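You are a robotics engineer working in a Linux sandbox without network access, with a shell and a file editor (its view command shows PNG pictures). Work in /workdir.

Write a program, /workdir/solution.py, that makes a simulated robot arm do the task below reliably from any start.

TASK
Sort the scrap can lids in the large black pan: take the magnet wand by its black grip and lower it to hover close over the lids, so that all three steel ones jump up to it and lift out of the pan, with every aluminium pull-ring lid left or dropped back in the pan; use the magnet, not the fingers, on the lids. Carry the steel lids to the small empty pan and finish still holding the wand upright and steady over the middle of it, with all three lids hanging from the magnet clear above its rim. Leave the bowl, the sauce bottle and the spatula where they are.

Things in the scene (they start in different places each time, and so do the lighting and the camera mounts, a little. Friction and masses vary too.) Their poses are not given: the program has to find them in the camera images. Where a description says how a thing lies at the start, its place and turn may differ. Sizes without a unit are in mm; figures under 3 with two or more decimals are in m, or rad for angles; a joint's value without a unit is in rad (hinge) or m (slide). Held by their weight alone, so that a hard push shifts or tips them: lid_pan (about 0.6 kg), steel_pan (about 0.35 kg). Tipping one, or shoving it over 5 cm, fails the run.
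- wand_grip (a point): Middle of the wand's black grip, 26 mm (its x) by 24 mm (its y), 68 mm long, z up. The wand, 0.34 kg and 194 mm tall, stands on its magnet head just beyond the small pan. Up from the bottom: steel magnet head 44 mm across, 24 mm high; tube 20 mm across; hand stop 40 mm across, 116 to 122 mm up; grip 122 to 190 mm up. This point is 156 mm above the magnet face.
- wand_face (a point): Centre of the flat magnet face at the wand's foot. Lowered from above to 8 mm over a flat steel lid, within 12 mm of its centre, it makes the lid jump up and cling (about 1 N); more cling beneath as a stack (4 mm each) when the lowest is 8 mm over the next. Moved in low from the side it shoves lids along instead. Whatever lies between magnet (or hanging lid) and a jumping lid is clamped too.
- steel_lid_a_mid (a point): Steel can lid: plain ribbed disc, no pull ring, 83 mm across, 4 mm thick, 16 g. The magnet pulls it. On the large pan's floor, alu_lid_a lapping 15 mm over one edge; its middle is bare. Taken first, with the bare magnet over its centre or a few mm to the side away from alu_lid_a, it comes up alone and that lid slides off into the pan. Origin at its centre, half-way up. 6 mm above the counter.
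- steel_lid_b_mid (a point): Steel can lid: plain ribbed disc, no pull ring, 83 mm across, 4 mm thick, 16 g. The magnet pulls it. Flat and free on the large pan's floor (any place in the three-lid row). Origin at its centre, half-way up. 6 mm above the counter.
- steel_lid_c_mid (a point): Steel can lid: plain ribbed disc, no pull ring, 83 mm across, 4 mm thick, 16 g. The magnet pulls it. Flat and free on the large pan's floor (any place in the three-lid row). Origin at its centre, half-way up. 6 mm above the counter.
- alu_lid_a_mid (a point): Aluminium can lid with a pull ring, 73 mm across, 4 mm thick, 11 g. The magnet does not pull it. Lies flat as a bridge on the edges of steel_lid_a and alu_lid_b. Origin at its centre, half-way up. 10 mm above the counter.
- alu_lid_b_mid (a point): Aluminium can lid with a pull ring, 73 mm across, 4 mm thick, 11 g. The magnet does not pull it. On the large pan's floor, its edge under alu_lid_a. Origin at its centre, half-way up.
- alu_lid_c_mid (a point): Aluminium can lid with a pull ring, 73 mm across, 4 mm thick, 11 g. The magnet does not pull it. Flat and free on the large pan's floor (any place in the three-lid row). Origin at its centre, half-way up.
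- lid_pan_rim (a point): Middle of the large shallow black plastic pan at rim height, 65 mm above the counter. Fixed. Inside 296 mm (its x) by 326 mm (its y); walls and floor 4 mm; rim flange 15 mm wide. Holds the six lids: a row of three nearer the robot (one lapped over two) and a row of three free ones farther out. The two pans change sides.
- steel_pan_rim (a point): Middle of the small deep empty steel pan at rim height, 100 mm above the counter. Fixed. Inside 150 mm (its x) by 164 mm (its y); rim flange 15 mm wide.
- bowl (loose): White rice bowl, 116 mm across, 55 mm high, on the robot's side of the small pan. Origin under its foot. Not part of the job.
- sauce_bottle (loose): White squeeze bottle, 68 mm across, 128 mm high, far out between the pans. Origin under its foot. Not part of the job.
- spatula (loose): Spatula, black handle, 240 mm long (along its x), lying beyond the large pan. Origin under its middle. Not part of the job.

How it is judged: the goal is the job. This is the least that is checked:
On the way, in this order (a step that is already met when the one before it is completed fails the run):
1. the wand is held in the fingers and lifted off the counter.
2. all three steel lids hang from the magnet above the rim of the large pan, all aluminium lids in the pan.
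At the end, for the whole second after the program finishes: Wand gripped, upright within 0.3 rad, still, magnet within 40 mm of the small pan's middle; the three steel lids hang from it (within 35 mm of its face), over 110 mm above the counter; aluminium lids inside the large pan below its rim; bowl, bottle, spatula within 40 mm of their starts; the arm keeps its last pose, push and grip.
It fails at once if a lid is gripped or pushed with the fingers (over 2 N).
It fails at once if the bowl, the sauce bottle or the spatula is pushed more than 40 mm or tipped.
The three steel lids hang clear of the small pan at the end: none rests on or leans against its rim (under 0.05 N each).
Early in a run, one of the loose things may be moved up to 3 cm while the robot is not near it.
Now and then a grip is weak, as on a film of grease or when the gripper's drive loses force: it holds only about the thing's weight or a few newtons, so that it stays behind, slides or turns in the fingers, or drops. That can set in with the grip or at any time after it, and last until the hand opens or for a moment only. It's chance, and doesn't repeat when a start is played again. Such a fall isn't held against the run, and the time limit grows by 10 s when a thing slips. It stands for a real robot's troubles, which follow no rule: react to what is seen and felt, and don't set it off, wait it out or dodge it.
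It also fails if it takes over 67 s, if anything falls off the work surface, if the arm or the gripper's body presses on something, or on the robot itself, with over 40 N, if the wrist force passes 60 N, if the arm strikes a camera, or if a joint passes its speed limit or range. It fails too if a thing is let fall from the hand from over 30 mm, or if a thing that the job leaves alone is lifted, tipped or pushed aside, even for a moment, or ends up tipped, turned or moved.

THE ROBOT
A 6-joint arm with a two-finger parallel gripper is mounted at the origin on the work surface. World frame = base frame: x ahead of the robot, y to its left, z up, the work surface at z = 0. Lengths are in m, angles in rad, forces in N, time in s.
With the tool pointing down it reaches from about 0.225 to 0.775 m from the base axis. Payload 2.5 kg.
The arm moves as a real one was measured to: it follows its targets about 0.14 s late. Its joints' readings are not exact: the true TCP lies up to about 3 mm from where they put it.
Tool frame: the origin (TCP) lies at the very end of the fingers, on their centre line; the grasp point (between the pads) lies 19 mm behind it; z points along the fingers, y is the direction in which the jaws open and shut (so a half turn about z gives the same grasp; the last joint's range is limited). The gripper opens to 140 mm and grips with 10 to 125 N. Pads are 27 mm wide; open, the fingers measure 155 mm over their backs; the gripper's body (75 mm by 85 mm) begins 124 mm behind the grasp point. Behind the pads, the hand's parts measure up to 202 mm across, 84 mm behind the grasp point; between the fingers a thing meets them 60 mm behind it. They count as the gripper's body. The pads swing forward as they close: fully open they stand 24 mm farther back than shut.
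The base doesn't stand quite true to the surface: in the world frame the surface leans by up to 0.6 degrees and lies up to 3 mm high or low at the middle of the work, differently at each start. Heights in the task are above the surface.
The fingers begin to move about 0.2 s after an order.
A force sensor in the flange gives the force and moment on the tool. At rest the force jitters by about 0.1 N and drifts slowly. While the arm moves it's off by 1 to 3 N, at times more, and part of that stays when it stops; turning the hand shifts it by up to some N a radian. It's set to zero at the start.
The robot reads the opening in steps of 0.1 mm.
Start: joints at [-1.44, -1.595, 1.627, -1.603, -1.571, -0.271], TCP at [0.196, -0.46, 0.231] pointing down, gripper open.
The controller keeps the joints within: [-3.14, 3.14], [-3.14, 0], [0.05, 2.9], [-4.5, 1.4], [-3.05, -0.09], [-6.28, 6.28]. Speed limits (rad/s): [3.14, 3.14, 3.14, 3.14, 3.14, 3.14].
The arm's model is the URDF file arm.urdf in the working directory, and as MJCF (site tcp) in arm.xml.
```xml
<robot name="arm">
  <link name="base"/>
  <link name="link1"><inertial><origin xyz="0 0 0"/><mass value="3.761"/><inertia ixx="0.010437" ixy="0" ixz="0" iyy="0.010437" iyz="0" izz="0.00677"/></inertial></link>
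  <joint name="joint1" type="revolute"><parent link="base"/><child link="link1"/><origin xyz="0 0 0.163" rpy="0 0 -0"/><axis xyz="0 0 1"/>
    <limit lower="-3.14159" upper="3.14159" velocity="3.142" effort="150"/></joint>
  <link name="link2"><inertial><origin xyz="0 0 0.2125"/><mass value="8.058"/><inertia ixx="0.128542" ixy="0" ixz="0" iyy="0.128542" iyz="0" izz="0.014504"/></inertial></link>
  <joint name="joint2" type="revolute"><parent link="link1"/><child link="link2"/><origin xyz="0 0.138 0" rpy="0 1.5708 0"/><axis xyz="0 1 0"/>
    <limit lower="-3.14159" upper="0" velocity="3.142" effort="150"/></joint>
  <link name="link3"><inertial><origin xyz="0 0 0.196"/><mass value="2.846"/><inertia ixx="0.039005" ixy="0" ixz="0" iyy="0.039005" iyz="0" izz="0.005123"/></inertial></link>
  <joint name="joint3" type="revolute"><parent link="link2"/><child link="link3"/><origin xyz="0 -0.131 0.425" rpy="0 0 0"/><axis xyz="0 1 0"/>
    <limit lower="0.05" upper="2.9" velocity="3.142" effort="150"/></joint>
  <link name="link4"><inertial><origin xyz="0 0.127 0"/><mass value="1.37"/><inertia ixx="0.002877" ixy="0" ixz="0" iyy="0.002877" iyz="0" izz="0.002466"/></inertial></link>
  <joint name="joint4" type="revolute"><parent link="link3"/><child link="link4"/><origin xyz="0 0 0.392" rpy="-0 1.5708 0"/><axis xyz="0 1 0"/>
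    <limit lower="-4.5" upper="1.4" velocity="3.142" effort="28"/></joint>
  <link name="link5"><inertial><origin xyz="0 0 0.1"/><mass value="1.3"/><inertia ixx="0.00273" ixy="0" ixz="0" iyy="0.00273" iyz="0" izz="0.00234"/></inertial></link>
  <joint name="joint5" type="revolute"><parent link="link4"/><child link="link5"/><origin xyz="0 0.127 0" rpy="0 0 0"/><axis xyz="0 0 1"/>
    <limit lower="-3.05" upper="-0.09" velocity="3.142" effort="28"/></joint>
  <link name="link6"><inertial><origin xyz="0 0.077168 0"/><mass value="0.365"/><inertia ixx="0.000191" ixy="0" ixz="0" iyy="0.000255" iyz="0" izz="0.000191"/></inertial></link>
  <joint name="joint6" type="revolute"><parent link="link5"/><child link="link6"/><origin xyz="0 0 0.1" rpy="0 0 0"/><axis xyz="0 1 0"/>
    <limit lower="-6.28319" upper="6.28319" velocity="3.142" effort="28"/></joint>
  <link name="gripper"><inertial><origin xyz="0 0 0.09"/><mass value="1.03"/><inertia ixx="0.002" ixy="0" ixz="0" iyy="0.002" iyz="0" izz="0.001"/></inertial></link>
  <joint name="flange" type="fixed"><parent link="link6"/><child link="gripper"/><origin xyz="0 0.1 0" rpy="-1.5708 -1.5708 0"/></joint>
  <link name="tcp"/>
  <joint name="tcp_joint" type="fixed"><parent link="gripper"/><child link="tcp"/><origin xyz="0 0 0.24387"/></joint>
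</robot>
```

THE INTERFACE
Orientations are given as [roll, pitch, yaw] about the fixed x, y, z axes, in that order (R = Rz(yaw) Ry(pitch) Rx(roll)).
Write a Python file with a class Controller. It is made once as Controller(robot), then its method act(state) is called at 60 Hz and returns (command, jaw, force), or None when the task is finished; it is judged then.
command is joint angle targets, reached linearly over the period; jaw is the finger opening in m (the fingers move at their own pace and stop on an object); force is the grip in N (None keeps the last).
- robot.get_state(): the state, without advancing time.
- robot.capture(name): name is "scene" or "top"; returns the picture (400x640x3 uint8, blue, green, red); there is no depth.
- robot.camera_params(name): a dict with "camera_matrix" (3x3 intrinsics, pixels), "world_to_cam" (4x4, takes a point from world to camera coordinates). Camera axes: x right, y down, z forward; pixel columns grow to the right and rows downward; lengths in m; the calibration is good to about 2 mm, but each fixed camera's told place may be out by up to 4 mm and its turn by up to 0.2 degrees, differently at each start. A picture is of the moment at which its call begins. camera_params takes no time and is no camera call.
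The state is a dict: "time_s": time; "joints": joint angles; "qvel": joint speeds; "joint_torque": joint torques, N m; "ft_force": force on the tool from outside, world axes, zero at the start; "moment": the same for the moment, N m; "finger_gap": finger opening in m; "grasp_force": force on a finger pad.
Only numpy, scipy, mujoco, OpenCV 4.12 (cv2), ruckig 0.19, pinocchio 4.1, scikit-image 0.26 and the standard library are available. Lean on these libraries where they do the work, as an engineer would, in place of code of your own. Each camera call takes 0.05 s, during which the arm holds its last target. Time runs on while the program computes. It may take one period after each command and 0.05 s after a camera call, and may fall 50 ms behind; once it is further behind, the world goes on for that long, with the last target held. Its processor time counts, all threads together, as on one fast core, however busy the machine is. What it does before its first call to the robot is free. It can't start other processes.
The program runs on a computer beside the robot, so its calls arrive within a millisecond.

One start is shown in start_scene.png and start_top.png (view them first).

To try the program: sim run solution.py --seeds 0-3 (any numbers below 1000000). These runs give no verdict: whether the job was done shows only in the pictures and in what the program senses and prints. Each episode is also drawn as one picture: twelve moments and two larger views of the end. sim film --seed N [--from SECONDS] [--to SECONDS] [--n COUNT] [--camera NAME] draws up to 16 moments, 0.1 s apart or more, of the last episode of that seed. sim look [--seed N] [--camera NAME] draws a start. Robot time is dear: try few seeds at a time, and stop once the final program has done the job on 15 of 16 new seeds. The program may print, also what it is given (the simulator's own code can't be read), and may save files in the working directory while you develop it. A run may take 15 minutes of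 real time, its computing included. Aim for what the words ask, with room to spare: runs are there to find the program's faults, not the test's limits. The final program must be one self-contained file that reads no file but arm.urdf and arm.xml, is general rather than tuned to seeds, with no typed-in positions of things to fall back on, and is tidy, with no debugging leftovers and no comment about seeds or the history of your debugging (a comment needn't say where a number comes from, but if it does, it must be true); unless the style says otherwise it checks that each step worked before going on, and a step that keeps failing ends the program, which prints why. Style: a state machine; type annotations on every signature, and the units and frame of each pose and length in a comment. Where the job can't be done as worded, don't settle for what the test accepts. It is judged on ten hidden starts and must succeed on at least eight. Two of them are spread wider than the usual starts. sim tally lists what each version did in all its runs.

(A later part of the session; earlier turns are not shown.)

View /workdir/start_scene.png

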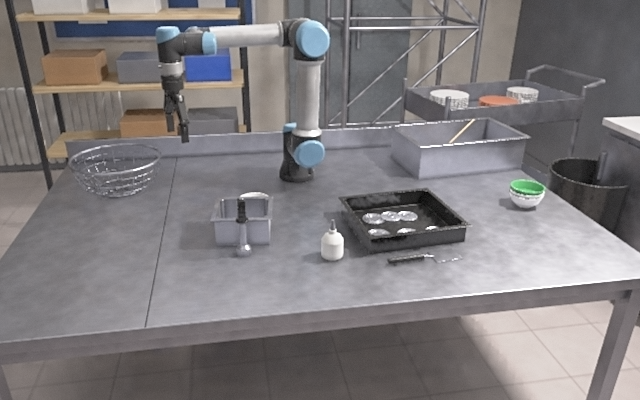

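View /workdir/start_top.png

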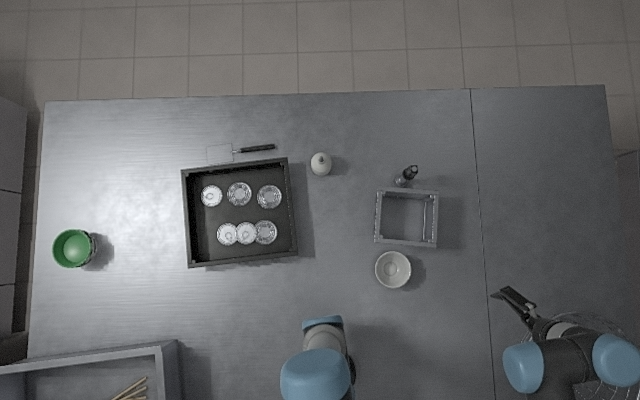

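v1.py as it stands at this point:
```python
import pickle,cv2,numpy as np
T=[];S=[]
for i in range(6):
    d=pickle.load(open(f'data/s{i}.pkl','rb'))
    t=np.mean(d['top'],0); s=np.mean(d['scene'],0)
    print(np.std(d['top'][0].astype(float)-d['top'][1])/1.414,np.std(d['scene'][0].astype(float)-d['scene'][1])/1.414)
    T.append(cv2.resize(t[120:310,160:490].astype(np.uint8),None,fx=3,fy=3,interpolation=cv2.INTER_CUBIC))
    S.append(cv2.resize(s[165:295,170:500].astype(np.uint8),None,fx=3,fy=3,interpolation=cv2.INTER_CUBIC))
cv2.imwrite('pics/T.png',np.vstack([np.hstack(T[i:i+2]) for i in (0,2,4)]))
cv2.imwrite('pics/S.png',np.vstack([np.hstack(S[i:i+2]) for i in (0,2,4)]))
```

```bash
cd /workdir; cat > solution.py <<'E'
"""Sort the steel can lids out of the large pan with the magnet wand.

A state machine: survey the counter, grasp the wand, hover over each steel lid (the lapped one
first), check the pan with the top camera, and hold the lids over the small pan. A grip that
weakens, slides or drops the wand leads to setting it down, finding it again and a new grasp.

Units are m, rad, N and s. Points and poses are in the world (base) frame unless a comment says
otherwise. A hand pose is [x, y, z, yaw, pitch] of the TCP; at pitch 0 the fingers point down.
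"""
from __future__ import annotations

from collections.abc import Callable, Generator, Sequence
from dataclasses import dataclass
from enum import Enum, auto
from typing import Any, Protocol

import cv2
import mujoco
import numpy as np
import ruckig
from scipy import ndimage
from scipy.spatial.transform import Rotation

cv2.setNumThreads(1)

Array = np.ndarray
UP = np.array([0.0, 0.0, 1.0])  # world z
FLAT = np.array([1.0, 1.0, 0.0])  # multiplies a world point down onto z = 0

# Things: lengths in m, heights above the counter, half sizes along a pan's own x and y.
LARGE_INSIDE = np.array([0.148, 0.163])
SMALL_INSIDE = np.array([0.075, 0.082])
LARGE_RIM_Z, SMALL_RIM_Z = 0.065, 0.100
FLANGE = 0.015
PAN_FLOOR = 0.004
STEEL_RADIUS, ALU_RADIUS = 0.0415, 0.0365
LID_THICKNESS = 0.004
LID_TOP = PAN_FLOOR + LID_THICKNESS
LIDS_OF_A_KIND = 3
WAND_HEIGHT = 0.194
GRIP_WIDTHS = (0.021, 0.028)  # finger gap with the pads flat on the grip

# Where things are looked for: middle (world x, y) and half size of the arm's work area, m.
WORK_MIDDLE = np.array([0.5, 0.0])
WORK_HALF = np.array([0.25, 0.5])

# Handling: lengths in m. The heights are those of the magnet face above the counter.
HOLD = 0.134  # TCP above the magnet face in a grasp
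JAW_OPEN = 0.066
HOVER_GAP = 0.005  # lowest hanging surface above the lid to be taken
LAP_OFFSET = 0.004  # aim beside a lapped lid's centre, away from the lid on top of it
IN_PAN_Z = 0.080  # high enough not to drag steel lids along
OVER_RIM_Z = 0.120  # hanging lids clear both pans
CARRY_Z = 0.155  # hanging lids clear the bottle
GRIP_FORCE = 40.0  # N
TOUCH_FORCE = 2.5  # N, rise that ends a slow descent
BUMP_FORCE = 12.0  # N, rise that ends a fast descent

# Motion: period in s; speeds as (m/s, m/s^2) per world axis.
PERIOD = 1.0 / 60.0
FREE, CARRY, GENTLE, CREEP = (0.5, 1.2), (0.3, 0.7), (0.15, 0.7), (0.02, 0.3)
JOINT_STEP = 2.4 * PERIOD  # rad per period
SETTLE = 0.25  # s, for the arm to catch up with its target
MAX_TRIES = 4


class Robot(Protocol):
    def get_state(self) -> dict[str, Any]: ...
    def capture(self, name: str) -> Array: ...
    def camera_params(self, name: str) -> dict[str, Any]: ...


# ---------------------------------------------------------------------------------- geometry

def rotation(yaw: float, pitch: float = 0.0) -> Array:
    """Rz(yaw) Ry(pitch), angles in rad."""
    return Rotation.from_euler("ZY", [yaw, pitch]).as_matrix()


def unit(vector: Array) -> Array:
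    return vector / np.linalg.norm(vector)


def apart(a: Array, b: Array) -> float:
    """Horizontal distance (m) between two world points."""
    return float(np.linalg.norm(a[:2] - b[:2]))


def grid(half: float, step: float, first: Sequence[float] = (1, 0, 0),
         second: Sequence[float] = (0, 1, 0)) -> Array:
    """World offsets (m), shape (n * n, 3), of a square grid spanned by two directions."""
    ticks = np.arange(-half, half + step / 2, step)
    return (ticks[:, None, None] * first + ticks[None, :, None] * second).reshape(-1, 3)


@dataclass
class Pan:
    centre: Array  # middle of the rim, world, m
    yaw: float  # about world z, rad
    inside: Array  # half size along its own x and y, m

    def margin(self, point: Array) -> float:
        """How far (m) a world point lies inside the walls; negative outside them."""
        local = (point - self.centre) @ rotation(self.yaw)
        return float(np.min(self.inside - np.abs(local[:2])))

    def floor_points(self) -> Array:
        """World points (m) spread over the floor."""
        local = grid(1.0, 0.5) * np.append(self.inside - 0.01, 0.0)
        return self.centre * FLAT + local @ rotation(self.yaw).T


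@dataclass
class Lid:
    centre: Array  # middle of its top, world, m
    radius: float  # m

    @property
    def steel(self) -> bool:
        return self.radius == STEEL_RADIUS


@dataclass
class Wand:
    face: Array  # centre of the magnet face, world, m
    axes: Array  # columns: the wand's x, y and z (face to grip) in the world frame

    def moved(self, offset: Array) -> Wand:
        """The same wand shifted by a world offset (m)."""
        return Wand(self.face + offset, self.axes)

    def point(self, height: float) -> Array:
        """World point (m) on the wand's axis, `height` m from the face."""
        return self.face + height * self.axes[:, 2]


# ------------------------------------------------------------------------------------ vision

class View:
    """The mean of some pictures from one camera, as log brightness, with its calibration."""

    def __init__(self, pictures: Sequence[Array], params: dict[str, Any]) -> None:
        world_to_cam = np.asarray(params["world_to_cam"], float)
        self.matrix = np.asarray(params["camera_matrix"], float) @ world_to_cam[:3]
        self.eye = np.linalg.inv(world_to_cam)[:3, 3]  # world, m
        grey = [cv2.cvtColor(picture, cv2.COLOR_BGR2GRAY) for picture in pictures]
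        self.shade = np.log(np.mean(grey, axis=0, dtype=np.float32) + 15.0)

    def displace(self, offset: Array) -> None:
        """Correct the calibration: a world point shows where it plus `offset` (m) should."""
        self.matrix[:, 3] += self.matrix[:, :3] @ offset

    def project(self, points: Array) -> Array:
        """Pixels (column, row) of world points (m)."""
        homogeneous = points @ self.matrix[:, :3].T + self.matrix[:, 3]
        return homogeneous[..., :2] / homogeneous[..., 2:]

    def slopes(self, centre: Array, yaw: float, half: Array, step: float) -> list[Array]:
        """Brightness slopes along x and y of a level patch, as maps with rows along x.

        The patch lies at `centre` (world, m), turned by `yaw` (rad); `half` is its half size
        and `step` its cell size (m).
        """
        cells = np.round(half / step).astype(int)
        axes = rotation(yaw)[:, :2] * step
        cell_to_world = np.vstack([np.column_stack([axes[:, ::-1], centre - axes @ cells]),
                                   [0.0, 0.0, 1.0]])
        patch = cv2.warpPerspective(
            self.shade, self.matrix @ cell_to_world, (2 * cells[1] + 1, 2 * cells[0] + 1),
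            flags=cv2.INTER_LINEAR | cv2.WARP_INVERSE_MAP, borderMode=cv2.BORDER_REPLICATE)
        return [cv2.Sobel(patch, cv2.CV_32F, k, 1 - k, scale=0.25) for k in (0, 1)]

    def side(self, point: Array) -> Array:
        """Level world direction square to the line of sight to a world point (m)."""
        return unit(np.cross(UP, self.eye - point))


def saturate(contrast: Array, scale: float) -> Array:
    """Squash contrasts into (-1, 1), so that a glint counts for little more than a plain edge."""
    return contrast / (np.abs(contrast) + scale)


def find_pan(top: View, rim_z: float, inside: Array, other: Pan | None = None) -> Pan | None:
    """Find a rim `rim_z` m high around an opening of half size `inside` (m).

    With no `other` pan it looks for the black pan's dark outer edge. Otherwise it looks for
    both edges of a flange of any shade, clear of that pan.
    """
    step = 0.003  # m
    dark = other is None
    outlines = [inside + FLANGE] if dark else [inside, inside + FLANGE]
    middle = np.append(WORK_MIDDLE, rim_z)
    best, best_score = None, 0.35 if dark else 0.28
    for yaw in np.radians(np.arange(-90.0, 90.0, 2.5)):
        axes = rotation(yaw)[:2, :2]
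        half = np.abs(axes) @ WORK_HALF + inside + FLANGE
        slope = top.slopes(middle, yaw, half, step)
        score = np.zeros_like(slope[0])
        for k in (0, 1):
            edge = saturate(np.abs(slope[k]) - np.abs(slope[1 - k]), 0.06)
            if dark:
                edge = np.maximum(edge, 0.0) * np.sign(slope[k])
            for outline in outlines:
                n = np.round(outline / step).astype(int)
                line = cv2.blur(edge, (2 * n[1] + 1, 1) if k == 0 else (1, 2 * n[0] + 1))
                score += np.roll(line, -n[k], k) + (-1 if dark else 1) * np.roll(line, n[k], k)
        score /= 4 * len(outlines)
        cells = np.argwhere(score > best_score)
        offsets = (cells - (np.array(score.shape) - 1) / 2) * step @ axes.T
        for i in np.argsort(-score[tuple(cells.T)]):
            centre = middle + np.append(offsets[i], 0.0)
            if np.all(np.abs(offsets[i]) < WORK_HALF) and (dark or other.margin(centre) < -0.07):
                best, best_score = Pan(centre, float(yaw), inside), score[tuple(cells[i])]
                break
    return best


def find_lids(top: View, pan: Pan) -> list[Lid]:
    """Find the lids in a pan as bright discs; their size tells steel from aluminium."""
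    step = 0.0015  # m
    middle = pan.centre * FLAT + LID_TOP * UP
    slope = np.array(top.slopes(middle, pan.yaw, pan.inside + 0.007, step))
    slope /= np.hypot(*slope) + 0.04
    x, y = np.meshgrid(*[(np.arange(n) - (n - 1) / 2) * step for n in slope.shape[1:]],
                       indexing="ij")  # pan frame, m
    allowed = (np.abs(x) < pan.inside[0] - 0.028) & (np.abs(y) < pan.inside[1] - 0.028)
    ray = np.mgrid[-32:33, -32:33] * step
    length = np.hypot(*ray) + 1e-9
    radii = (ALU_RADIUS, STEEL_RADIUS)
    rings = [np.exp(-0.5 * ((length - radius) / 0.001) ** 2) for radius in radii]
    kernels = [-ring / ring.sum() * ray / length for ring in rings]
    lids: list[Lid] = []
    while len(lids) < 2 * LIDS_OF_A_KIND:
        score = allowed * np.array([
            sum(cv2.filter2D(slope[k], -1, kernel[k], borderType=cv2.BORDER_CONSTANT)
                for k in (0, 1)) for kernel in kernels])
        kind, row, column = np.unravel_index(np.argmax(score), score.shape)
        if score[kind, row, column] < 0.3:
            break
        local = np.array([x[row, column], y[row, column], 0.0])
        lids.append(Lid(middle + rotation(pan.yaw) @ local, radii[kind]))
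        slope[:, np.hypot(x - local[0], y - local[1]) < radii[kind] + 0.004] = 0.0
    return lids


def cylinder(radius: float, low: float, high: float) -> Array:
    """Points (wand frame, m) around both ends of a cylinder on the wand's axis."""
    angles = np.linspace(0.0, 2 * np.pi, 16, endpoint=False)
    return np.array([[radius * np.cos(a), radius * np.sin(a), z]
                     for z in (low, high) for a in angles])


# The wand's convex parts from the face up: corner points (wand frame, m) and shade against the
# surroundings (-1 darker, 1 lighter, 0 either).
WAND_PARTS = (
    (cylinder(0.022, 0.0, 0.024), 0),  # magnet head
    (cylinder(0.010, 0.024, 0.116), 0),  # tube
    (cylinder(0.020, 0.116, 0.122), -1),  # hand stop
    (np.array([[x, y, z] for x in (-0.013, 0.013) for y in (-0.012, 0.012)
               for z in (0.122, 0.190)]), -1),  # grip
    (cylinder(0.0095, 0.190, WAND_HEIGHT), 1),  # cap
)
BELOW_FINGERS = 3  # how many of those parts show while the wand is held


def wand_outline(view: View, wand: Wand, parts: int) -> Array:
    """Visible outline of the wand's lowest `parts`: rows of pixel, outward normal and shade."""
    shapes = []
    for corners, shade in WAND_PARTS:
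        pixels = view.project(wand.face + corners @ wand.axes.T)
        hull = cv2.convexHull(pixels.astype(np.float32))[:, 0].astype(float)
        sides = np.roll(hull, -1, axis=0) - hull
        lengths = np.linalg.norm(sides, axis=1) + 1e-9
        shapes.append((hull, sides, lengths, sides[:, ::-1] * [1, -1] / lengths[:, None], shade))
    rows = []
    for i, (hull, sides, lengths, normals, shade) in enumerate(shapes[:parts]):
        ends = np.cumsum(lengths)
        along = np.arange(0.5, ends[-1])
        k = np.searchsorted(ends, along)
        pixels = hull[k] + sides[k] * (1 - (ends[k] - along) / lengths[k])[:, None]
        outside = pixels + 0.7 * normals[k]
        seen = np.ones(len(k), bool)
        for j, (cover, _, _, cover_normals, cover_shade) in enumerate(shapes):
            if j > i or (j < i and cover_shade == shade):
                seen &= (outside @ cover_normals.T - (cover * cover_normals).sum(1)).max(1) > 0
        rows.append(np.column_stack([pixels, normals[k], np.full(len(k), shade)])[seen])
    return np.vstack(rows).astype(np.float32)


def match_wand(view: View, wand: Wand, offsets: Array, parts: int = len(WAND_PARTS)) -> Array:
    """How well (up to 1) the wand's outline fits the picture at each world offset (m)."""
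    outline = wand_outline(view, wand, parts)
    middle = wand.point(0.14)
    shifts = (view.project(middle + offsets) - view.project(middle)).astype(np.float32)
    inner, outer = (
        cv2.remap(view.shade, pixels[:, 0] + shifts[:, :1], pixels[:, 1] + shifts[:, 1:],
                  cv2.INTER_LINEAR, borderMode=cv2.BORDER_REPLICATE)
        for pixels in (outline[:, :2] + reach * outline[:, 2:4] for reach in (-0.9, 0.9)))
    contrast = saturate(inner - outer, 0.2)
    shade = outline[:, 4]
    either = 0.5 * (shade == 0)
    return (contrast @ shade + np.abs(contrast) @ either) / (np.abs(shade).sum() + either.sum())


def best_offset(view: View, wand: Wand, offsets: Array, parts: int = len(WAND_PARTS)) -> Array:
    """The world offset (m), among `offsets`, at which the wand fits the picture best."""
    return offsets[np.argmax(match_wand(view, wand, offsets, parts))]


def find_standing_wand(top: View, scene: View, around: Array, half: float) -> tuple[Wand, float]:
    """Best upright wand within `half` m of a world point (m) at its face's height, and its fit."""
    cells = grid(0.03, 0.003)
    best, best_score = Wand(around, np.eye(3)), -np.inf
    for tile in around + grid(half, 0.06):
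        wand = Wand(tile, np.eye(3))
        from_side = ndimage.maximum_filter(match_wand(scene, wand, cells).reshape(21, 21), 5)
        score = (match_wand(top, wand, cells) + from_side.ravel()) / 2
        if score.max() > best_score:
            best, best_score = wand.moved(cells[np.argmax(score)]), float(score.max())
    return best, best_score


def refine_standing_wand(top: View, wand: Wand) -> Wand:
    """Fit the place and the turn (to a quarter turn) of an upright wand in the top view."""
    cells = grid(0.005, 0.0005)
    yaws = np.radians(np.arange(0.0, 180.0, 7.5))
    fits = [match_wand(top, Wand(wand.face, rotation(yaw)), cells).max() for yaw in yaws]
    turned = Wand(wand.face, rotation(np.angle(np.dot(fits, np.exp(4j * yaws))) / 4))
    return turned.moved(best_offset(top, turned, cells))


def measure_slip(scene: View, held: Wand) -> float:
    """How far (m) the magnet has slid or swung from where the hand should hold it."""
    side = scene.side(held.face)
    offsets = np.array([a * side + b * UP for a in np.arange(-0.004, 0.0041, 0.001)
                        for b in np.arange(-0.07, 0.0061, 0.001)])
    pivot = held.point(HOLD + 0.019)  # grasp point
    shifts, scores = [], []
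    for swing in np.arange(-0.3, 0.31, 0.05):
        axes = held.axes @ rotation(0.0, swing)
        swung = Wand(pivot - (HOLD + 0.019) * axes[:, 2], axes)
        shifts.append(np.linalg.norm(swung.face + offsets - held.face, axis=1))
        scores.append(match_wand(scene, swung, offsets, BELOW_FINGERS))
    shift, score = np.concatenate(shifts), np.concatenate(scores)
    # A displaced wand is believed only if it explains the picture clearly better.
    return float(shift[np.argmax(score - 0.05 * (shift > 0.005))])


# --------------------------------------------------------------------------------------- arm

class Arm:
    """Kinematics, and a jerk-limited hand trajectory turned into joint targets."""

    def __init__(self) -> None:
        self.model = mujoco.MjModel.from_xml_path("arm.xml")
        self.data = mujoco.MjData(self.model)
        self.joints = np.zeros(6)  # last target, rad
        self.planner = ruckig.Ruckig(5, PERIOD)
        self.plan = ruckig.InputParameter(5)
        self.plan.synchronization = ruckig.Synchronization.Phase
        self.sample = ruckig.OutputParameter(5)

    @property
    def pose(self) -> Array:
        """Last commanded hand pose."""
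        return np.array(self.plan.current_position)

    def forward(self, joints: Array) -> tuple[Array, Array]:
        """TCP position (world, m) and tool axes at the given joint angles (rad)."""
        self.data.qpos[:] = joints
        mujoco.mj_kinematics(self.model, self.data)
        tcp = self.data.site("tcp")
        return tcp.xpos.copy(), tcp.xmat.reshape(3, 3).copy()

    def inverse(self, pose: Array) -> Array | None:
        """Joint angles (rad) near the last target that give a hand pose; None if out of reach."""
        goal = rotation(pose[3], pose[4]) * [1.0, -1.0, -1.0]
        joints, jacobian = self.joints.copy(), np.zeros((6, 6))
        for _ in range(30):
            position, axes = self.forward(joints)
            error = np.append(pose[:3] - position, Rotation.from_matrix(goal @ axes.T).as_rotvec())
            if np.abs(error).max() < 1e-5:
                return joints
            mujoco.mj_comPos(self.model, self.data)
            mujoco.mj_jacSite(self.model, self.data, jacobian[:3], jacobian[3:], 0)
            step = jacobian.T @ np.linalg.solve(jacobian @ jacobian.T + 1e-5 * np.eye(6), error)
            joints = np.clip(joints + step / max(1.0, np.abs(step).max() / 0.4),
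                             self.model.jnt_range[:, 0] + 0.05, self.model.jnt_range[:, 1] - 0.05)
        return None

    def start(self, joints: Array) -> None:
        """Begin at rest at the given joint angles (rad), with the fingers pointing down."""
        position, axes = self.forward(joints)
        self.joints = np.array(joints)
        self.plan.current_position = [*position, np.arctan2(axes[1, 0], axes[0, 0]), 0.0]

    def aim(self, pose: Array, speed: tuple[float, float]) -> None:
        """Head for a hand pose at a speed (m/s, m/s^2); turns are limited in proportion."""
        scale = np.array([1.0, 1.0, 1.0, 3.0, 3.0])  # rad per m for the two angles
        self.plan.target_position = list(pose)
        self.plan.max_velocity = list(speed[0] * scale)
        self.plan.max_acceleration = list(speed[1] * scale)
        self.plan.max_jerk = list(8.0 * scale)

    def advance(self) -> bool:
        """Move the joint target on by one period; True once the aim is reached."""
        result = self.planner.update(self.plan, self.sample)
        self.sample.pass_to_input(self.plan)
        joints = self.inverse(self.pose)
        if joints is None:
            raise Failure("the hand's path leaves the arm's reach")
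        step = joints - self.joints
        excess = np.abs(step).max() / JOINT_STEP
        self.joints = self.joints + step / max(1.0, excess)
        return result == ruckig.Result.Finished and excess <= 1.0

    def halt(self, height: float) -> None:
        """End a descent at once, with the TCP at `height` (world z, m)."""
        pose = self.pose
        pose[2] = height
        self.plan.current_position = list(pose)
        self.plan.current_velocity = self.plan.current_acceleration = [0.0] * 5
        self.aim(pose, CREEP)

    def hides(self, joints: Array, eye: Array, points: Array) -> bool:
        """Whether arm or held wand hides any world point (m) from a camera at `eye` (m)."""
        tcp, _ = self.forward(joints)
        shoulder = self.data.body("link2")
        chain = [shoulder.xpos, shoulder.xpos + 0.425 * shoulder.xmat.reshape(3, 3)[:, 2]]
        chain += [self.data.body(f"link{k}").xpos for k in (3, 4, 5, 6)] + [tcp, tcp - HOLD * UP]
        balls = np.linspace(chain[:-1], chain[1:], 10) - eye
        radii = np.array([0.075, 0.075, 0.06, 0.075, 0.07, 0.06, 0.05])  # m, along the chain
        rays = (points - eye) / np.linalg.norm(points - eye, axis=1, keepdims=True)
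        miss = (balls ** 2).sum(-1, keepdims=True) - (balls @ rays.T) ** 2
        return bool(np.any(miss < radii[:, None] ** 2))


# ----------------------------------------------------------------------------- state machine

class State(Enum):
    SURVEY = auto()
    GRASP = auto()
    PICK = auto()
    INSPECT = auto()
    DELIVER = auto()
    RELEASE = auto()
    FIND_WAND = auto()
    DONE = auto()


class Failure(Exception):
    """The job cannot go on."""


class GripFault(Exception):
    """The wand is no longer held as it was grasped."""


Motion = Generator[None, None, None]  # yields once per control period
Step = Generator[None, None, State]  # the same, and returns the next state


class Controller:
    def __init__(self, robot: Robot) -> None:
        self.robot = robot
        self.arm = Arm()
        self.sensed: dict[str, Any] = {}
        self.jaw = JAW_OPEN  # m
        self.holding = False
        self.tries: dict[str, int] = {}
        self.large: Pan
        self.small: Pan
        self.wand: Wand  # as last seen by the top camera, or where it was let go
        self.home: Array  # where the wand stood at the start, world, m
        self.lids: list[Lid] = []  # lids lying in the large pan
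        self.sites: list[Array] = []  # where steel lids have been taken from, world, m
        self.gap = HOVER_GAP  # m
        self.scene_offset = np.zeros(3)  # scene camera's world minus top camera's, m
        self.held_offset = np.zeros(3)  # held wand in the scene camera minus by kinematics, m
        self.face_to_tcp = HOLD * UP  # from the face, in the top camera's world, to the TCP, m
        self.machine = self.run()

    def act(self, state: dict[str, Any]) -> tuple[Array, float, float] | None:
        self.sensed = state
        try:
            next(self.machine)
        except StopIteration:
            return None
        return self.arm.joints, self.jaw, GRIP_FORCE

    def run(self) -> Motion:
        steps: dict[State, Callable[[], Step]] = {
            State.SURVEY: self.survey, State.GRASP: self.grasp, State.PICK: self.pick,
            State.INSPECT: self.inspect, State.DELIVER: self.deliver,
            State.RELEASE: self.release, State.FIND_WAND: self.find_wand}
        self.arm.start(self.sensed["joints"])
        state = State.SURVEY
        try:
            while state is not State.DONE:
                try:
                    state = yield from steps[state]()
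                except GripFault as fault:
                    self.retry("holding the wand", str(fault))
                    state = State.RELEASE
            self.report("done: the steel lids are out of the large pan, held over the small one")
        except Failure as failure:
            self.report(f"stopped in {state.name}: {failure}")

    def report(self, text: str) -> None:
        print(f"{self.robot.get_state()['time_s']:5.1f} s  {text}")

    def retry(self, step: str, reason: str) -> None:
        """Count a failed try at a step, and give up when there have been too many."""
        self.tries[step] = self.tries.get(step, 0) + 1
        if self.tries[step] >= MAX_TRIES:
            raise Failure(f"{step} failed {MAX_TRIES} times, last because {reason}")
        self.report(f"{step}: {reason}")

    # Sensing.

    @property
    def face(self) -> Array:
        """Commanded place of the held magnet's face, in the top camera's world, m."""
        return self.arm.pose[:3] - self.face_to_tcp

    @property
    def steel(self) -> list[Lid]:
        return [lid for lid in self.lids if lid.steel]

    @property
    def stack(self) -> float:
        """Thickness (m) of the lids on the magnet."""
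        return (LIDS_OF_A_KIND - len(self.steel)) * LID_THICKNESS

    def look(self, camera: str) -> View:
        view = View([self.robot.capture(camera) for _ in range(2)],
                    self.robot.camera_params(camera))
        if camera == "scene":
            view.displace(self.scene_offset)
        return view

    def held_wand(self) -> Wand:
        """The wand as the measured joint angles place it in the hand."""
        tcp, axes = self.arm.forward(self.sensed["joints"])
        return Wand(tcp + HOLD * axes[:, 2], axes * [1.0, -1.0, -1.0])

    def feel_grip(self) -> None:
        if self.sensed["finger_gap"] < GRIP_WIDTHS[0]:
            raise GripFault("it has left the fingers")
        if self.sensed["grasp_force"] < 0.6 * GRIP_FORCE:
            raise GripFault("the grip has gone weak")

    def see_grip(self) -> None:
        slip = measure_slip(self.look("scene"), self.held_wand().moved(self.held_offset))
        if slip > 0.007:
            raise GripFault(f"it has moved {slip * 1000:.0f} mm in the fingers")

    def lid_on_top(self, lid: Lid) -> Lid | None:
        """The aluminium lid that laps a steel one, if any."""
        return next((other for other in self.lids if not other.steel and
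                     apart(other.centre, lid.centre) < STEEL_RADIUS + ALU_RADIUS - 0.004), None)

    def floor_under(self, point: Array) -> float:
        """Height (m) of the pan floor or the counter under a world point (m)."""
        return PAN_FLOOR * (max(self.large.margin(point), self.small.margin(point)) > 0)

    # Motions.

    def wait(self, seconds: float) -> Motion:
        for _ in range(round(seconds / PERIOD)):
            self.arm.advance()
            yield
            if self.holding:
                self.feel_grip()

    def move(self, tcp: Array, speed: tuple[float, float], blend: float = 0.0,
             angles: Sequence[float] | None = None) -> Motion:
        """Move the TCP to a world point (m), turning to `angles` (yaw, pitch; rad) if given.

        It returns `blend` m short of the point, so that the next move rounds the corner.
        """
        self.arm.aim(np.append(tcp, self.arm.pose[3:] if angles is None else angles), speed)
        arrived = False
        while not arrived:
            arrived = self.arm.advance() or np.linalg.norm(self.arm.pose[:3] - tcp) < blend
            yield
            if self.holding:
                self.feel_grip()

    def descend(self, height: float, speed: tuple[float, float], limit: float,
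                ) -> Generator[None, None, bool]:
        """Lower the TCP to `height` (world z, m); True if stopped by `limit` N more from below."""
        before = self.sensed["ft_force"][2]
        for motion in (self.move(self.arm.pose[:3] * FLAT + height * UP, speed), self.wait(SETTLE)):
            for _ in motion:
                yield
                if self.sensed["ft_force"][2] - before > limit:
                    self.arm.halt(self.arm.forward(self.sensed["joints"])[0][2] + 0.001)
                    yield from self.wait(SETTLE)
                    return True
        return False

    def carry(self, place: Array, height: float) -> Motion:
        """Take the magnet over everything in its way to `height` m above a world point (m)."""
        start = self.face
        margins = [self.large.margin(point) for point in (start, place)]
        if min(margins) > STEEL_RADIUS:
            clear = IN_PAN_Z
        else:
            clear = CARRY_Z
        if start[2] < clear - 0.005:
            rise = start * FLAT + min(clear, OVER_RIM_Z) * UP
            yield from self.move(rise + self.face_to_tcp, GENTLE, blend=0.005)
            if clear > OVER_RIM_Z:  # drawing in a little keeps a far wand within reach
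                rise = start * FLAT - 0.02 * unit(start * FLAT) + clear * UP
                yield from self.move(rise + self.face_to_tcp, CARRY, blend=0.01)
        yield from self.move(place * FLAT + clear * UP + self.face_to_tcp, CARRY, blend=0.01)
        yield from self.move(place * FLAT + height * UP + self.face_to_tcp, CARRY)
        yield from self.wait(SETTLE)

    def clear_place(self, points: Array, places: Array, height: float) -> Array:
        """First of `places` (world, m) over which the arm hides none of `points` (world, m).

        `height` is that of the TCP (m).
        """
        eye = np.linalg.inv(self.robot.camera_params("top")["world_to_cam"])[:3, 3]
        for place in places:
            if 0.3 < np.linalg.norm(place[:2]) < 0.74:
                joints = self.arm.inverse(np.array([*place[:2], height, self.arm.pose[3], 0.0]))
                if joints is not None and not self.arm.hides(joints, eye, points):
                    return place * FLAT
        raise Failure("the arm cannot get out of the top camera's way")

    # States.

    def survey(self) -> Step:
        """Find both pans, the lids and the wand."""
        yield
        top, scene = self.look("top"), self.look("scene")
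        large = find_pan(top, LARGE_RIM_Z, LARGE_INSIDE)
        small = large and find_pan(top, SMALL_RIM_Z, SMALL_INSIDE, large)
        if large is None or small is None:
            self.retry("surveying", "a pan was not found")
            return State.SURVEY
        self.large, self.small, self.lids = large, small, find_lids(top, large)
        if len(self.lids) != 2 * LIDS_OF_A_KIND or len(self.steel) != LIDS_OF_A_KIND:
            self.retry("surveying", f"{len(self.steel)} of {len(self.lids)} lids look like steel")
            return State.SURVEY
        wand, fit = find_standing_wand(top, scene, small.centre * FLAT, 0.18)
        if fit < 0.28:
            self.retry("surveying", "the wand was not found")
            return State.SURVEY
        self.wand = refine_standing_wand(top, wand)
        self.home = self.wand.face
        self.scene_offset = best_offset(scene, self.wand,
                                        grid(0.02, 0.0005, scene.side(self.home), UP))
        return State.GRASP

    def grasp(self) -> Step:
        """Take the standing wand from above and try its weight."""
        wand = self.wand
        # The jaws shut across the scene camera's view, which then shows the wand between them.
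        eye = np.linalg.inv(self.robot.camera_params("scene")["world_to_cam"])[:3, 3]
        bearing = np.arctan2(eye[1] - wand.face[1], eye[0] - wand.face[0])
        yaw = np.arctan2(wand.axes[1, 0], wand.axes[0, 0])
        yaw += np.pi / 2 * round((bearing - yaw) / (np.pi / 2))
        wand = Wand(wand.face, rotation(yaw))
        self.jaw = JAW_OPEN
        yield from self.move(wand.point(WAND_HEIGHT + 0.03), FREE, angles=(yaw, 0.0))
        yield from self.wait(SETTLE)
        scene = self.look("scene")
        across = grid(0.04, 0.001, scene.side(wand.face), UP)
        if np.linalg.norm(best_offset(scene, wand, across)) > 0.007:
            self.retry("grasping", "the wand is not where it was seen")
            return State.FIND_WAND
        if (yield from self.descend(wand.point(HOLD)[2], GENTLE, BUMP_FORCE)):
            self.retry("grasping", "the fingers met something")
            return State.FIND_WAND

        # Shutting centres the wand between the pads, which reveals the top camera's error.
        shut = wand.axes[:, 1]
        nearby = grid(0.006, 0.0005, shut, UP)
        before = best_offset(self.look("scene"), wand, nearby, BELOW_FINGERS)
        for self.jaw in np.linspace(JAW_OPEN, GRIP_WIDTHS[0], 30):
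            yield
        self.jaw = 0.0
        yield from self.wait(0.55)
        if not GRIP_WIDTHS[0] < self.sensed["finger_gap"] < GRIP_WIDTHS[1]:
            self.retry("grasping", f"the jaws shut to {self.sensed['finger_gap'] * 1000:.0f} mm")
            return State.FIND_WAND
        shifts = before + np.arange(-0.014, 0.014, 0.00025)[:, None] * shut
        after = best_offset(self.look("scene"), wand, shifts, BELOW_FINGERS)
        self.face_to_tcp = self.arm.pose[:3] - (wand.face + after - before)
        self.held_offset = wand.face + after - self.held_wand().face

        self.holding = True
        yield from self.move(self.arm.pose[:3] + 0.02 * UP, GENTLE)
        yield from self.wait(SETTLE)
        self.see_grip()
        moved_lids = bool(self.sites) or self.large.margin(wand.face) > -0.05
        return State.INSPECT if moved_lids else State.PICK

    def pick(self) -> Step:
        """Hover over one steel lid, a lapped one first, and lift it clear of the others."""
        lid = min(self.steel, key=lambda lid: (self.lid_on_top(lid) is None,
                                               apart(lid.centre, self.face)))
        lapping = self.lid_on_top(lid)
        aim = lid.centre + (LAP_OFFSET * unit(lid.centre - lapping.centre) if lapping else 0.0)
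        yield from self.carry(aim, IN_PAN_Z)
        self.see_grip()
        self.sites.append(aim)
        touch = LID_TOP + self.stack + self.face_to_tcp[2]  # TCP height at which they would meet
        if (yield from self.descend(touch + 0.018, GENTLE, BUMP_FORCE)):
            raise GripFault("it met something well above the lid")
        if (yield from self.descend(touch + self.gap, CREEP, TOUCH_FORCE)):
            self.gap = self.arm.pose[2] - touch + HOVER_GAP
            self.report("the magnet touched down; hovering higher from now on")
        yield from self.wait(0.2)
        self.lids = [other for other in self.lids if other is not lid]
        yield from self.move(aim * FLAT + IN_PAN_Z * UP + self.face_to_tcp, GENTLE, blend=0.003)
        return State.PICK if self.steel and not lapping else State.INSPECT

    def inspect(self) -> Step:
        """Move out of the top camera's way and count what is left in the large pan."""
        onward = self.large.centre if self.steel else self.small.centre
        # Over the small pan, or to the side or the robot's side of the large one, lies nothing else.
        beside = [place for place in self.large.centre + grid(0.35, 0.05)
                  if -0.15 < self.large.margin(place) < -0.06 and place[0] < self.large.centre[0] + 0.1
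                  and apart(place, self.small.centre) > apart(self.large.centre, self.small.centre)]
        places = sorted([self.small.centre, *beside],
                        key=lambda place: apart(self.face, place) + apart(place, onward))
        place = self.clear_place(self.large.floor_points(), np.array(places), CARRY_Z + HOLD)
        yield from self.carry(place, CARRY_Z)
        self.see_grip()
        expected = len(self.steel)
        lids = find_lids(self.look("top"), self.large)
        aluminium = sum(not lid.steel for lid in lids)
        if aluminium != LIDS_OF_A_KIND:
            self.retry("sorting", f"the pan shows {aluminium} aluminium lids")
            return State.INSPECT
        self.lids = lids
        if len(self.steel) > expected:
            self.retry("lifting a lid", "it is still in the pan")
            self.gap -= 0.004
        return State.PICK if self.steel else State.DELIVER

    def deliver(self) -> Step:
        """Hold the lids over the middle of the small pan."""
        yield from self.carry(self.small.centre, CARRY_Z)
        yield from self.wait(SETTLE)
        self.see_grip()
        yield from self.wait(0.1)
        return State.DONE

    def release(self) -> Step:
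        """Stand a badly held wand on the nearest free spot; a lost one just leaves the hand."""
        self.holding = False
        yield from self.move(self.arm.pose[:3], CARRY)
        if self.sensed["finger_gap"] > GRIP_WIDTHS[0]:
            spots = [self.home, self.small.centre, self.wand.face]
            spots += self.sites or [lid.centre for lid in self.steel if self.lid_on_top(lid)]
            spot = min(spots, key=lambda spot: apart(spot, self.face))
            if apart(spot, self.face) > 0.015:
                yield from self.carry(spot, self.face[2])
            yield from self.wait(SETTLE)
            rest = self.floor_under(spot) + self.stack + self.face_to_tcp[2]
            yield from self.descend(rest - 0.004, (0.05, 0.5), 5.0)
        self.wand = Wand(self.face * FLAT, np.eye(3))
        return State.FIND_WAND

    def find_wand(self) -> Step:
        """Open the hand, draw back and look for the wand where it was left."""
        self.jaw = JAW_OPEN
        yield from self.wait(0.45)
        last = self.wand.face * FLAT
        height = max(self.arm.pose[2], WAND_HEIGHT + 0.05)  # TCP, m
        yield from self.move(self.arm.pose[:3] * FLAT + height * UP, FREE, blend=0.01)
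        around = last + grid(0.08, 0.08)
        places = sorted(np.append(WORK_MIDDLE, 0.0) + grid(0.5, 0.05),
                        key=lambda place: apart(place, last))
        place = self.clear_place(np.vstack([around, around + WAND_HEIGHT * UP]),
                                 np.array([p for p in places if 0.25 < p[0] < last[0] + 0.05]), height)
        yield from self.move(place + height * UP, FREE)
        yield from self.wait(SETTLE)
        top, scene = self.look("top"), self.look("scene")
        wand, fit = find_standing_wand(top, scene, last + (self.floor_under(last) + self.stack) * UP, 0.12)
        if fit < 0.28:
            self.retry("finding the wand", "it is not standing near where it was left")
            return State.FIND_WAND
        wand = refine_standing_wand(top, wand)
        # The top view fixes a line of sight; the scene view tells where on it the wand stands.
        sight = top.eye - wand.point(0.14)
        along = np.arange(-0.02, 0.02, 0.0005)[:, None] * sight / sight[2]
        self.wand = wand.moved(best_offset(scene, wand, along))
        return State.GRASP
E
cat > t4.py <<'E'
import pickle,time,sys
from solution import *
np.set_printoptions(precision=1,suppress=True)
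for i in (0,1,2,3,4,5,11,17,21,22,25,28,29,36):
    d=pickle.load(open(f'data/s{i}.pkl','rb'))
    top=View(d['top'][:2],d['top_p']); sc=View(d['scene'][:2],d['scene_p'])
    t=time.time(); L=find_pan(top,LARGE_RIM_Z,LARGE_INSIDE); S=find_pan(top,SMALL_RIM_Z,SMALL_INSIDE,L); t1=time.time()
    lids=find_lids(top,L); t2=time.time(); w,fit=find_standing_wand(top,sc,S.centre*FLAT,.18); w=refine_standing_wand(top,w)
    print(i,L.centre*1e3,round(L.yaw,2),S.centre*1e3,round(S.yaw,2),''.join('S' if l.steel else 'a' for l in lids),w.face*1e3,round(fit,2),round(t1-t,2),round(t2-t1,2),round(time.time()-t2,2))
for f in ('500','498'):
    log,pics=pickle.load(open(f'data/e_{f}.pkl','rb')); off=None
    for tag,n,p,par,(pos,R) in pics[4:]:
        if n!='scene': continue
        v=View(p,par); w=Wand(pos+HOLD*R[:,2],R*[1,-1,-1])
        if off is None: off=best_offset(v,w,grid(.02,.0005,v.side(pos),UP),3); print(tag,off*1e3)
        w=w.moved(off); t=time.time()
        print(tag,round(pos[2],3),(best_offset(v,w,grid(.01,.0005,v.side(pos),UP),3)*1e3),np.array([measure_slip(v,w.moved(UP*s)) for s in (0,.01,.02,.05)])*1e3,round((time.time()-t)/4,3))
E
python t4.py
```

```text
0 [507.9 129.1  65. ] -0.13 [ 492.9 -283.5  100. ] -0.13 SaSaSa [ 632.4 -275.5    0. ] 0.45 0.57 0.06 0.12
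1 [ 501.  -260.1   65. ] 0.13 [584.5 138.2 100. ] -0.57 SSaSaa [697.5  92.2   0. ] 0.53 0.6 0.05 0.13
2 [511.9 228.4  65. ] -0.13 [ 549.  -133.5  100. ] -0.13 SSaaSa [ 679.5 -148.5    0. ] 0.48 0.59 0.05 0.13
3 [ 519.5 -239.4   65. ] 0.04 [456.1 287.2 100. ] -0.13 aSSaSa [573.6 263.7   0. ] 0.46 0.45 0.05 0.12
4 [ 437.6 -265.6   65. ] -0.09 [540.6 190.3 100. ] 0.09 aSSaaS [669.6 235.8   0. ] 0.49 0.48 0.05 0.12
5 [ 542.4 -169.3   65. ] -0.09 [544.3 161.8 100. ] -0.09 aSSaSa [680.3 157.3   0. ] 0.48 0.57 0.05 0.13
11 [491.5 119.1  65. ] -0.13 [ 454.3 -253.6  100. ] -0.61 SSaaSa [ 553.8 -334.1    0. ] 0.56 0.58 0.05 0.12
17 [460.5 274.5  65. ] -0.13 [ 448.6 -246.   100. ] -0.61 aSSaaS [ 533.6 -348.5    0. ] 0.39 0.54 0.05 0.12
21 [495.3 309.3  65. ] -0.13 [ 550.2 -220.3  100. ] 0.13 aSSaSa [ 683.7 -227.3    0. ] 0.49 0.52 0.05 0.12
22 [ 498.2 -165.2   65. ] 0.04 [505.1 298.9 100. ] 0.65 SaSSaa [605.6 384.4   0. ] 0.5 0.5 0.05 0.13
25 [422.8 294.6  65. ] -0.04 [ 430.1 -158.1  100. ] 0.48 SaSaSa [530.6 -81.1   0. ] 0.48 0.56 0.05 0.12
28 [502.8 320.4  65. ] -0.13 [ 599.7 -108.2  100. ] 0.79 SaSSaa [704.2 -25.2   0. ] 0.48 0.51 0.05 0.12
29 [497.8 250.1  65. ] -0.09 [593.7 -91.9 100. ] 0.61 aSSaaS [684.2  -0.9   0. ] 0.44 0.54 0.05 0.12
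36 [487.  114.7  65. ] -0.04 [ 432.3 -322.6  100. ] -0.44 aSSaSa [ 538.8 -388.6    0. ] 0.44 0.55 0.05 0.13
close [-1.7 -5.8 -4. ]
close 0.134 [ 0.   0.  -0.5] [ 0.  10.  22.9 51. ] 0.017
lift 0.15 [ 0.  0. -2.] [ 2. 12. 22. 51.] 0.016
over 0.164 [-0.1 -2.5 -0.5] [ 3.  10.4 20.2 49.1] 0.016
down0 0.143 [-0.1 -2.  -1. ] [ 2.2 11.4 21.5 50.1] 0.016
up 0.224 [-0.1 -2.5 -1. ] [ 3.2 11.4 21.2 50.1] 0.016
over 0.168 [-0.1 -1.   2.5] [ 3.2  5.  17.  45. ] 0.016
down1 0.147 [-0.2 -1.5  4.5] [ 4.1  5.  15.6 44.3] 0.016
up 0.224 [-0.2 -2.   0.5] [ 2.  12.6 21.8 51.2] 0.016
over 0.172 [ 0.1 -2.5 -0.5] [ 3.2  5.  19.2 50.1] 0.017
down2 0.151 [ 0.1 -2.   2. ] [ 2.8  8.2 17.1  3.2] 0.016
up 0.223 [ 0.1 -2.5 -3. ] [ 3.6 12.2 22.1 51.1] 0.017
carry 0.28 [-0.4 -1.4 -1.5] [ 2.2 13.2 22.2 51. ] 0.016
close [1.6 3.7 1. ]
close 0.134 [0. 0. 0.] [ 0. 10. 20. 49.] 0.015
lift 0.149 [0.2 0.5 0. ] [ 0.  10.8 20.3 49. ] 0.016
down0 0.155 [0.3 3.  4.5] [ 4.2  5.  14.9 42.5] 0.015
down0 0.154 [0.3 3.5 1. ] [ 4.1  5.  18.5 44.2] 0.015
down0 0.188 [0.3 3.  1.5] [ 3.6 11.3 13.7 28.3] 0.015
down0 0.151 [0.3 3.5 1.5] [ 3.2  4.2 11.3 38.6] 0.015
down0 0.151 [0.3 3.5 0.5] [ 3.   3.  21.8 41.3] 0.015
down0 0.188 [0.3 3.5 1.5] [ 4.5 12.1 13.7 25.7] 0.016
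down0 0.149 [0. 0. 2.] [ 2.   9.4 18.  47.3] 0.015
down0 0.149 [0.  0.  0.5] [ 1.  10.1 18.  47.3] 0.015
down0 0.188 [0.3 3.5 1. ] [ 3.2 11.4 19.4 48.1] 0.015
down0 0.147 [0.  0.5 1.5] [ 2.   9.4 17.1 45.3] 0.015
down0 0.147 [0.  0.5 2. ] [ 2.2  9.8 17.3 43.2] 0.015
down0 0.188 [0.3 3.5 1. ] [ 3.2 10.2 14.1 25.7] 0.015
down0 0.146 [ 0.2  2.5 -1. ] [ 3.2 13.  16.5 42.3] 0.015
down0 0.146 [0. 0. 1.] [ 1.  13.  16.5 42.3] 0.015
down0 0.188 [0.3 3.5 1. ] [ 4.1 10.2  3.2 47.2] 0.015
down1 0.158 [0.4 3.  3.5] [ 4.2 13.7 17.7 44.4] 0.016
down1 0.158 [0.4 3.5 3. ] [ 4.2  5.  16.4 44.4] 0.016
down1 0.192 [0.4 3.  0. ] [ 3.  10.4 20.2 48.1] 0.016
down1 0.155 [-0.2 -1.5  2. ] [14.5 13.2 18.4 44.1] 0.016
down1 0.155 [0.4 3.  6.5] [ 4.5  4.2 17.7 43.4] 0.016
down1 0.192 [ 0.4  3.  -0.5] [ 3.2 10.4 20.2 53. ] 0.016
down1 0.153 [0.3 2.  5. ] [ 3.6  4.5 18.4 45.1] 0.016
down1 0.153 [0.3 2.  5. ] [ 4.5  4.5 16.4 41.3] 0.016
down1 0.192 [ 0.4  3.  -0.5] [ 3.  10.4 19.2 49.1] 0.016
down1 0.151 [ 0.3  2.  10. ] [14.5  4.5  4.1 41.3] 0.016
down1 0.151 [ 0.4  3.  10. ] [14.5  3.6 17.  40.3] 0.016
down1 0.192 [ 0.4  3.  -0.5] [ 3.  10.4 19.2 48.1] 0.016
down1 0.149 [0.4 3.  6.5] [14.5  4.2 16.4 41.3] 0.016
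down1 0.149 [0.4 3.  6.5] [13.3  4.5  4.5 38.4] 0.016
down1 0.192 [ 0.4  3.  -0.5] [ 3.2 10.4 20.2 49.1] 0.016
```

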